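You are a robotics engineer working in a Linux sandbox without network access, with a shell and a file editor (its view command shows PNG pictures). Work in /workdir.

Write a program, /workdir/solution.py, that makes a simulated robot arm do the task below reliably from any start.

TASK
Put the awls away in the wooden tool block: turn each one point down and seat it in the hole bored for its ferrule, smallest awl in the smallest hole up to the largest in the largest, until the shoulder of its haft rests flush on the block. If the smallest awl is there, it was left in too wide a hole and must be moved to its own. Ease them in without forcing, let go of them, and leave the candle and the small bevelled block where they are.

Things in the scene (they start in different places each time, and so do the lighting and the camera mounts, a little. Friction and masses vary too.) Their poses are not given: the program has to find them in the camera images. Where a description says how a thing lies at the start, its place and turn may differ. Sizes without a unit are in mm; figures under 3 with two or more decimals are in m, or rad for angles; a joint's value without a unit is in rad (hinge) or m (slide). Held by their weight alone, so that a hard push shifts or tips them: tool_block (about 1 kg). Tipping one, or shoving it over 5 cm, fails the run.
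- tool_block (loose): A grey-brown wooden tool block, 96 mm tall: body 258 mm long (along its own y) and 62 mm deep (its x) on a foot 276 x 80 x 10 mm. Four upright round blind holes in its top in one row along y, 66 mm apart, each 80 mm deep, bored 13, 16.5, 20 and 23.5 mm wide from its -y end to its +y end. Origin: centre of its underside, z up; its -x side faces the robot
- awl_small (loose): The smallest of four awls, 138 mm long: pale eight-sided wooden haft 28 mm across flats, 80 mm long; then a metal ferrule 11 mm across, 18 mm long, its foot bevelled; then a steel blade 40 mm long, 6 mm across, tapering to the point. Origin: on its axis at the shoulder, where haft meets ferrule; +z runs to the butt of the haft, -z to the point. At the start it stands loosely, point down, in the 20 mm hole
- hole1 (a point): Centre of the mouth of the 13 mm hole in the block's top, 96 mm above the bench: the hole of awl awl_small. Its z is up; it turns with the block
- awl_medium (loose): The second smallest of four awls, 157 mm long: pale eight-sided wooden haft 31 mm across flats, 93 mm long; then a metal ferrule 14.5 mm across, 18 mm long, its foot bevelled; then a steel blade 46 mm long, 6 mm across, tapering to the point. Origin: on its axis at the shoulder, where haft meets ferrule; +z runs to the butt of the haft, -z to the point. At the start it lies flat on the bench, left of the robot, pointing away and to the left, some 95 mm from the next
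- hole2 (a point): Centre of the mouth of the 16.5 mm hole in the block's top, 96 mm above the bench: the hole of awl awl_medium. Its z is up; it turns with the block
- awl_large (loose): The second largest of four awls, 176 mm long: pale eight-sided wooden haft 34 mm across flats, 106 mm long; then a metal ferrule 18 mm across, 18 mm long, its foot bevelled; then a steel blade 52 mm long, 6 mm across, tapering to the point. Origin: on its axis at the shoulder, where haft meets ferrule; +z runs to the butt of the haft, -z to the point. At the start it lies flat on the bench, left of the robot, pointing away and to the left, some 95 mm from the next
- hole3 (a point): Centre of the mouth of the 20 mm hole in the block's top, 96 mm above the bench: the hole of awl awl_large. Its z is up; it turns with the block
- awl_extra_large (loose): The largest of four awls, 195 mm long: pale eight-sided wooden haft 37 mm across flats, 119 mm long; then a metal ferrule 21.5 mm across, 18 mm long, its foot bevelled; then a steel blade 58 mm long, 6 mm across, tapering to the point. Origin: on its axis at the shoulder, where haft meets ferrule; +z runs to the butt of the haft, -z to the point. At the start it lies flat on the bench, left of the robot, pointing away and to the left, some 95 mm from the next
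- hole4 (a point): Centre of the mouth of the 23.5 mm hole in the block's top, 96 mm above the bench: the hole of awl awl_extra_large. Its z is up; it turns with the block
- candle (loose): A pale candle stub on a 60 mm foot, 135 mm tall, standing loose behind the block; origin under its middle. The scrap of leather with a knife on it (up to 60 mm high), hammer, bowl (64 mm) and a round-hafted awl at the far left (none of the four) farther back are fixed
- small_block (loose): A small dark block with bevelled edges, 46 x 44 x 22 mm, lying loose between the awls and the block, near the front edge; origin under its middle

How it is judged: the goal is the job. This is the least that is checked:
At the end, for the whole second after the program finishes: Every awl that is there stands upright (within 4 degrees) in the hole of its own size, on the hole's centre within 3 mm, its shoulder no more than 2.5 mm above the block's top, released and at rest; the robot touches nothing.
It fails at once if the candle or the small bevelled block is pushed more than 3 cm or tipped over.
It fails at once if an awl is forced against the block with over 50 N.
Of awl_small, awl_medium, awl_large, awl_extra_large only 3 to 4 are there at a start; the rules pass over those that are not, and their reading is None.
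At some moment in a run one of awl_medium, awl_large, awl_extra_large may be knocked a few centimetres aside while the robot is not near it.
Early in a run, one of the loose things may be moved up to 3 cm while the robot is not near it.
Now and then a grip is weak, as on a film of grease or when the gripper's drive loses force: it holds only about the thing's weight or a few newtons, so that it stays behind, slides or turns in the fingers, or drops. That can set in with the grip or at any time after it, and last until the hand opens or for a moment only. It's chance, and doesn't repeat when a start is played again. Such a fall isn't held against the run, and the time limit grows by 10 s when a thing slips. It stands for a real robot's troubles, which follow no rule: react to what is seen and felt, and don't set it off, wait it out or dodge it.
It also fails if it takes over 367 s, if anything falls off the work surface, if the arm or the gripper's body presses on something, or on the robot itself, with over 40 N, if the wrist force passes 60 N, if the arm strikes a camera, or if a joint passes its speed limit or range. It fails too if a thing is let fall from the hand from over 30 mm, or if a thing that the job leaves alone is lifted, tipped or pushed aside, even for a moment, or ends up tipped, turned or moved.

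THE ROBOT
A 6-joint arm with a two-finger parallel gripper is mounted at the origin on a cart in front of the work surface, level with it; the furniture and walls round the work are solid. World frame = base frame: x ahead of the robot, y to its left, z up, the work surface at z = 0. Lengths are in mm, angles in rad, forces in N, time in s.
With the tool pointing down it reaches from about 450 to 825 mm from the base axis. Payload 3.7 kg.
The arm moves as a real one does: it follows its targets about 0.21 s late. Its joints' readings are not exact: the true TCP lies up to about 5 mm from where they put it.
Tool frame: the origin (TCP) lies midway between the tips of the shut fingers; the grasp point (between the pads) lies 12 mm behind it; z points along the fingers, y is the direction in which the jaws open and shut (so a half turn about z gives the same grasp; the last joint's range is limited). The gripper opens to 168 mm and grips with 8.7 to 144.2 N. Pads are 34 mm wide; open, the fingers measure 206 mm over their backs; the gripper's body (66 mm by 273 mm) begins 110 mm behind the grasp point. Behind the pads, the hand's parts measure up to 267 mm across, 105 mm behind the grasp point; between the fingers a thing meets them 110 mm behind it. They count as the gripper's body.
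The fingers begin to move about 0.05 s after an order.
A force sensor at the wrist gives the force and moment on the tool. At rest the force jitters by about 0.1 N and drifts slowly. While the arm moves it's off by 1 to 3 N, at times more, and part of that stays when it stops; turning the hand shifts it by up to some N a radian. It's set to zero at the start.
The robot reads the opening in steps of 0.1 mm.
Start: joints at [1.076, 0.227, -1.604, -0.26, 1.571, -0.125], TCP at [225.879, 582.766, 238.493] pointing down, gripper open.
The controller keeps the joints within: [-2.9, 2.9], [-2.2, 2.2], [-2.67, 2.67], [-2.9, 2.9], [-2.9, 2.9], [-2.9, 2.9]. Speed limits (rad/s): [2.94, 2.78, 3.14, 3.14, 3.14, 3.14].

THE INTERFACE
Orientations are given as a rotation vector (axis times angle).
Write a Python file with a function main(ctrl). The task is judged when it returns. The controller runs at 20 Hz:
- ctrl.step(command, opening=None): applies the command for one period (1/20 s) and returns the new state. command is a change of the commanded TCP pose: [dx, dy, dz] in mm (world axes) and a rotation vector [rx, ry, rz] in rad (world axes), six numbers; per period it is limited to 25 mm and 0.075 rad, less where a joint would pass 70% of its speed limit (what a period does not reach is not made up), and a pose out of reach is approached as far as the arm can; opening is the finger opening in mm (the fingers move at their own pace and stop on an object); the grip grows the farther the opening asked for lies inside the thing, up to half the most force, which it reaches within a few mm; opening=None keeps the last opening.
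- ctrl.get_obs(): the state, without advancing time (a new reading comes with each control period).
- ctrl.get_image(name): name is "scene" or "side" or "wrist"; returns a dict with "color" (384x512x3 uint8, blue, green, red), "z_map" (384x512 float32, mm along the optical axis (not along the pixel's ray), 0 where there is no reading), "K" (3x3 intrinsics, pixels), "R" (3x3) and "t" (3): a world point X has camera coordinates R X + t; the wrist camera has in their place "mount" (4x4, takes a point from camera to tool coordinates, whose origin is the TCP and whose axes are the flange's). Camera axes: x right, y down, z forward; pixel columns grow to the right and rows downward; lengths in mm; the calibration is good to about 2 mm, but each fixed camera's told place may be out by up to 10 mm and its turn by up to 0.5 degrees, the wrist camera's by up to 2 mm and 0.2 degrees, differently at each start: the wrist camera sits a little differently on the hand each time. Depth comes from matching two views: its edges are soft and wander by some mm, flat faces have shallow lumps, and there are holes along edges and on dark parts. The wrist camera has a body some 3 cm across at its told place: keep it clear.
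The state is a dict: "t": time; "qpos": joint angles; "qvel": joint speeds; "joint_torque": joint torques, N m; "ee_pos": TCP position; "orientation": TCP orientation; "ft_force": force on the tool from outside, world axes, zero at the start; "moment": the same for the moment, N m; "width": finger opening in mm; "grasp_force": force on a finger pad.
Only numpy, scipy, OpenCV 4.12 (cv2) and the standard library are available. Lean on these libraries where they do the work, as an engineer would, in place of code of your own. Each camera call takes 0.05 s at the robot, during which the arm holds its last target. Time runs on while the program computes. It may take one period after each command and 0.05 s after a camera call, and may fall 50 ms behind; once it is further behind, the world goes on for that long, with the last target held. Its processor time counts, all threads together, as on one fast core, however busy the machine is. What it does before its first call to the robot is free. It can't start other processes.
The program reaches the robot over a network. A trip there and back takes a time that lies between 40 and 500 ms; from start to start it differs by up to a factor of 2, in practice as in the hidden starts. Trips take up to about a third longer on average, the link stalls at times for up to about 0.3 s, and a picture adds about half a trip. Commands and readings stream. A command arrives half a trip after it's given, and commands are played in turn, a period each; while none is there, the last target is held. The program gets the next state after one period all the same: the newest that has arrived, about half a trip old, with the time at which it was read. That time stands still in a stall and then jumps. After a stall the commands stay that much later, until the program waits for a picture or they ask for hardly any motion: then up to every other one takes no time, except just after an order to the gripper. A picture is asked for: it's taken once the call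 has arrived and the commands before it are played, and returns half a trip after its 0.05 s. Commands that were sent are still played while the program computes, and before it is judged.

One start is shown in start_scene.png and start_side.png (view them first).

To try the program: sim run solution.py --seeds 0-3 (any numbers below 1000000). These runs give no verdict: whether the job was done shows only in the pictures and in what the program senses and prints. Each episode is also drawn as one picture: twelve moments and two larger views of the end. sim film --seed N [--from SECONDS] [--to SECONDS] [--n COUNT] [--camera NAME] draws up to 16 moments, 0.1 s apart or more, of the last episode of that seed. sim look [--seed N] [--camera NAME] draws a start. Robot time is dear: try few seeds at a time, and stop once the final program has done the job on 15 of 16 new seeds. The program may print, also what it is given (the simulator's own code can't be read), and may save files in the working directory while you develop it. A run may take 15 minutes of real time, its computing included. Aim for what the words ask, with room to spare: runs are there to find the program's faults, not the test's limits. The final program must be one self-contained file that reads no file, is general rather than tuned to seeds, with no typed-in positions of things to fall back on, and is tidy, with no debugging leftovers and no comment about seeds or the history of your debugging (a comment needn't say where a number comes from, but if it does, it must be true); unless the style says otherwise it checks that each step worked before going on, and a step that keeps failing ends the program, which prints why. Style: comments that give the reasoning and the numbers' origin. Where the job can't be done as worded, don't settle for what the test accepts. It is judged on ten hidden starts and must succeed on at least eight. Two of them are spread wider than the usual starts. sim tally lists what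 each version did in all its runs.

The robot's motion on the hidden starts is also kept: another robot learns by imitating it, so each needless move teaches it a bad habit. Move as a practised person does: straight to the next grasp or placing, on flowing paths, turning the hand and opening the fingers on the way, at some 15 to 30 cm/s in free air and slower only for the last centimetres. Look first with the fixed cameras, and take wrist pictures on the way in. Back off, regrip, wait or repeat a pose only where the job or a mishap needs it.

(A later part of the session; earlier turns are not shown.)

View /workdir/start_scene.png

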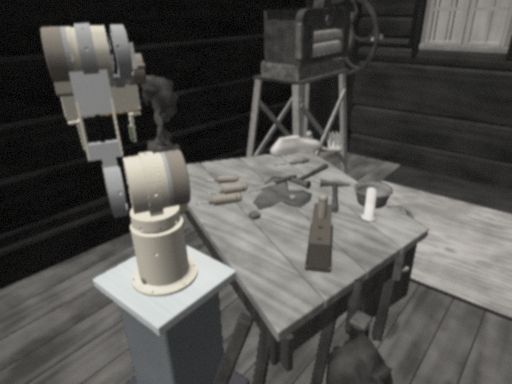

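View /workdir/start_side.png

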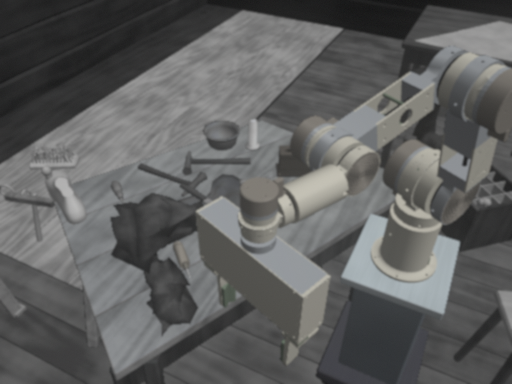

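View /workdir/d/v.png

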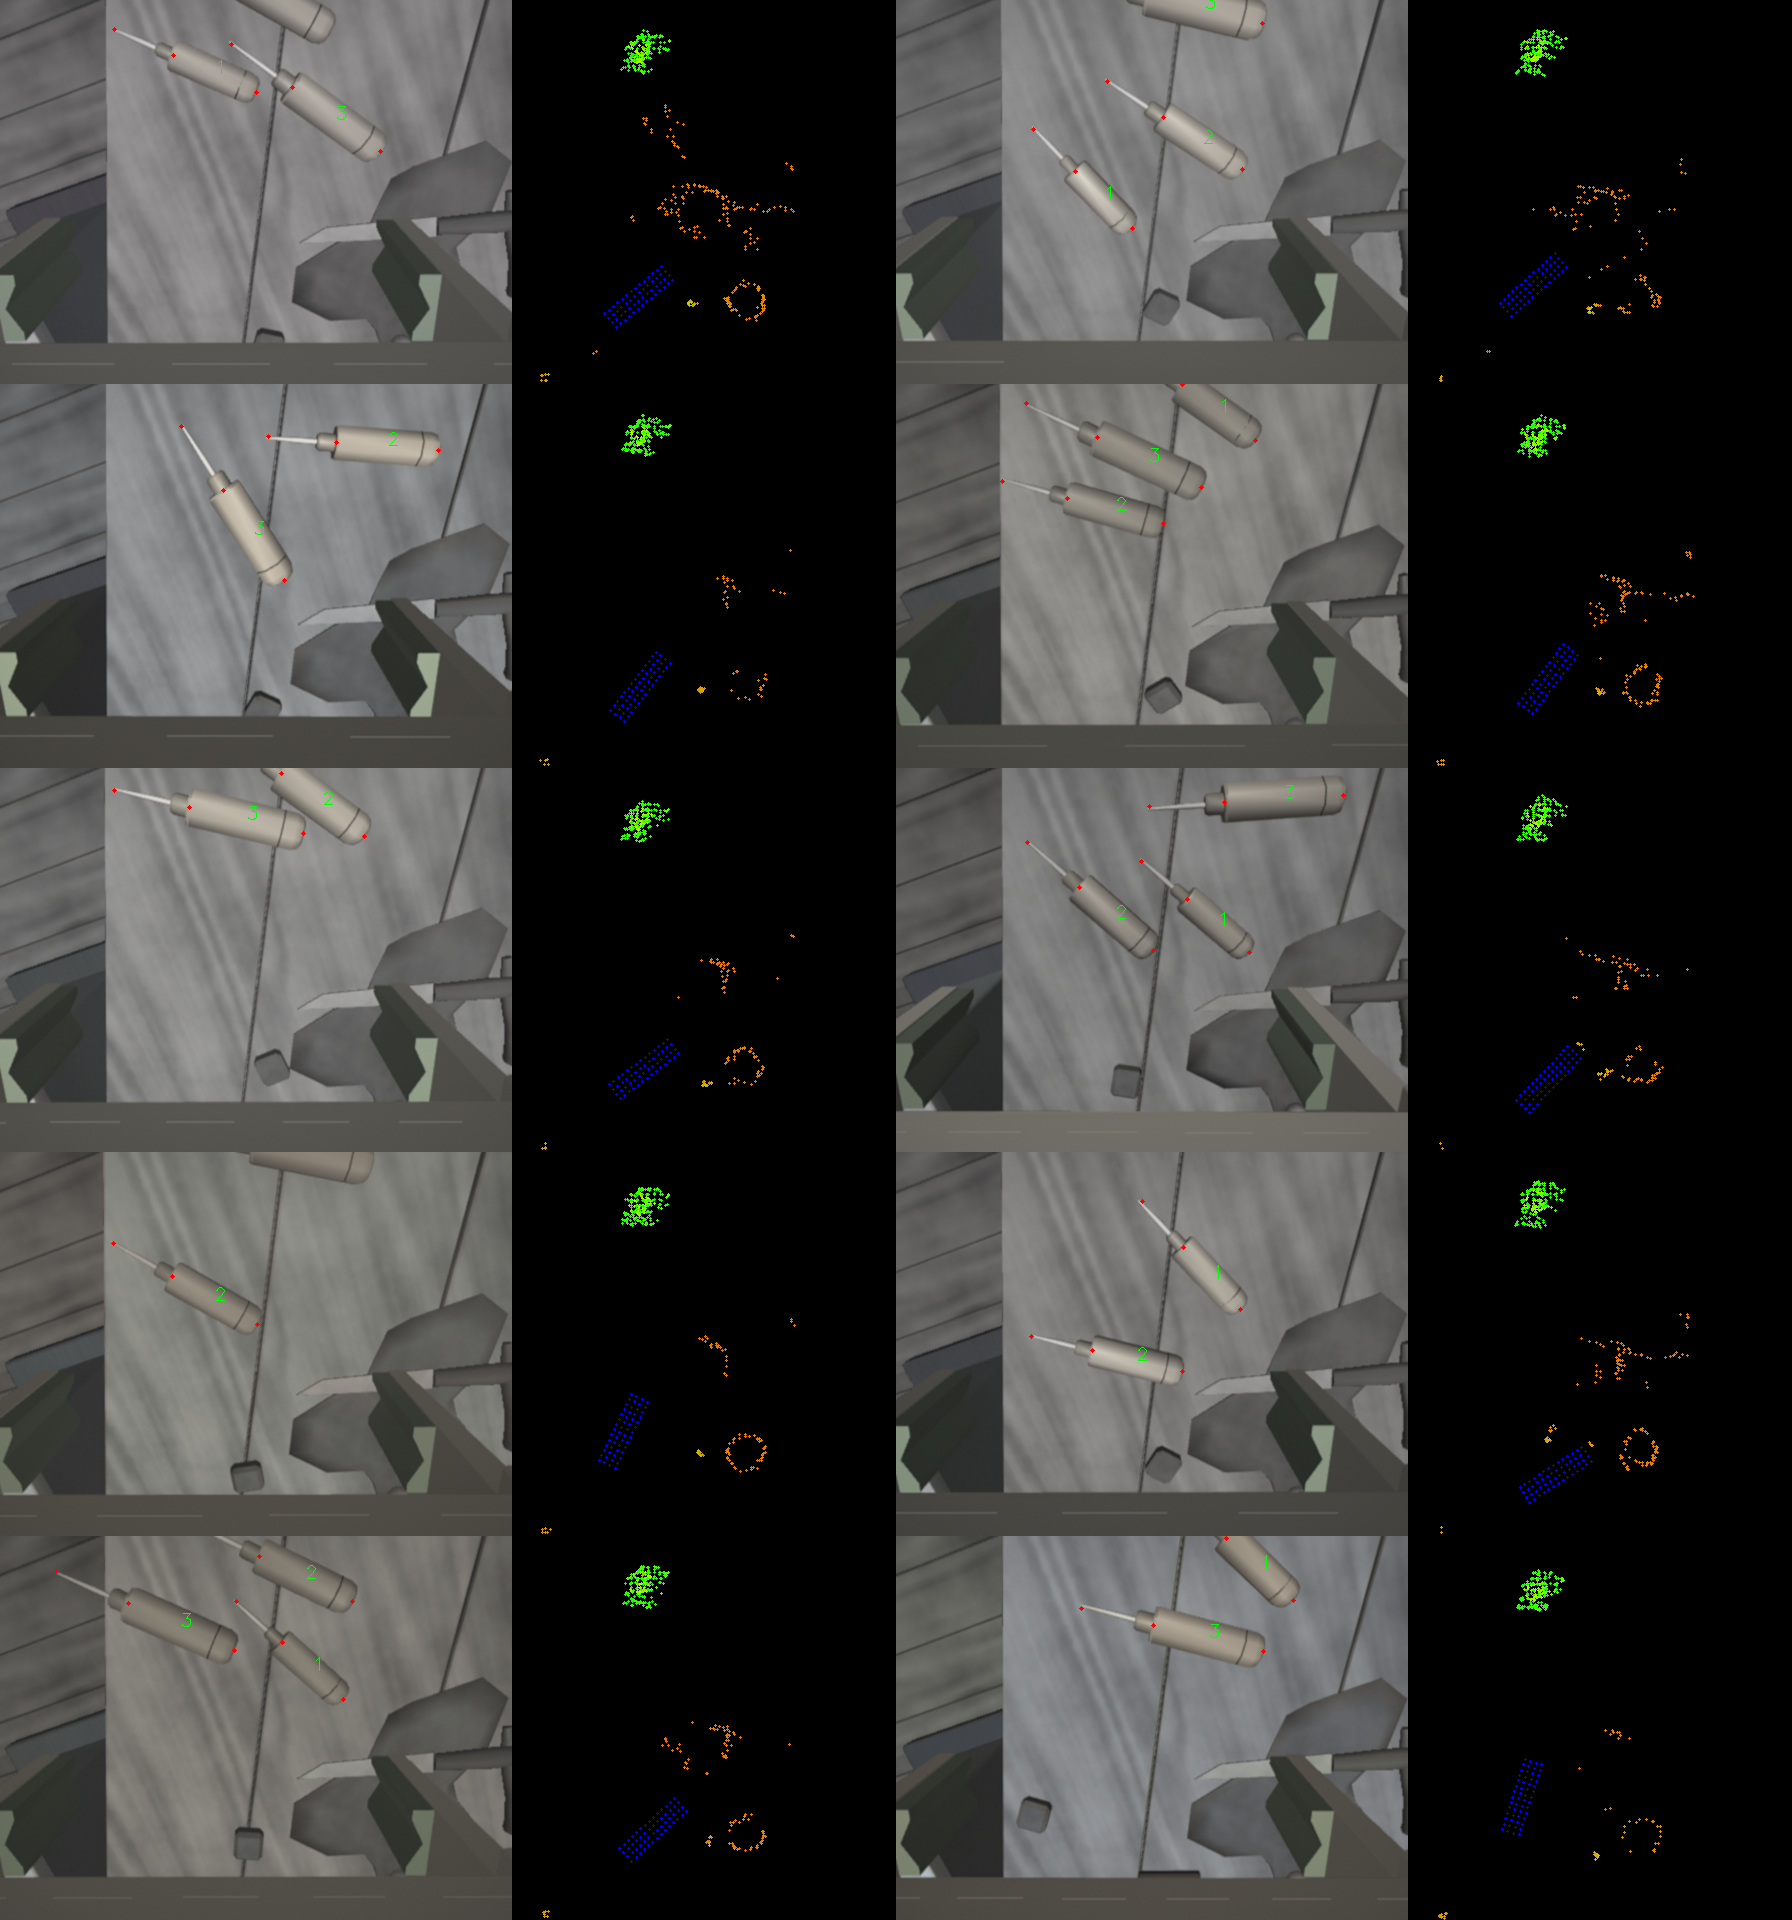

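```bash
cd /workdir; cat > t2.py <<'E'
exec(open('t1.py').read().split("L,I=")[0])
T=[]
for f in ['314747','289161','288607','299707']:
    L,I=pickle.load(open('d/sv_%s.pkl'%f,'rb'))
    T.append(np.hstack([cv2.applyColorMap(np.uint8(np.clip(V(I[k]).warmth/.3+.2,0,1)*255),cv2.COLORMAP_TURBO) for k in range(3)]))
cv2.imwrite('d/v.png',np.vstack(T))
for f in sorted(glob.glob('d/sv_*')):
    L,I=pickle.load(open(f,'rb'));s=V(I[0]);b=find_block(s);v=V(I[2]);a=find_lying(v,b,[])[0]
    g=a.at(np.linspace(-70,-10,9))[None]
    print(f,np.median(s.sample(s.warmth,b.surface()[::4].reshape(14,4,3)[1:-1,1:3])),np.median(s.sample(s.warmth,g)),np.median(v.sample(v.warmth,g)))
E
python3 t2.py
```

View /workdir/d/v.png

```text
d/sv_285188.pkl 0.0670752 0.05449865 0.06381067
d/sv_288607.pkl 0.10091643 0.08802887 0.086511254
d/sv_289161.pkl 0.16770235 0.14514324 0.15137598
d/sv_291930.pkl 0.080357626 0.06271328 0.06654225
d/sv_299144.pkl 0.1052428 0.10061154 0.10154061
d/sv_299707.pkl 0.080798715 0.07111115 0.088848375
d/sv_299966.pkl 0.07163827 0.064910874 0.09789576
d/sv_303337.pkl 0.084491625 0.075510874 0.075102136
d/sv_304887.pkl 0.06457049 0.058532484 0.06490546
d/sv_314747.pkl 0.17127943 0.17571111 0.19590217
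```

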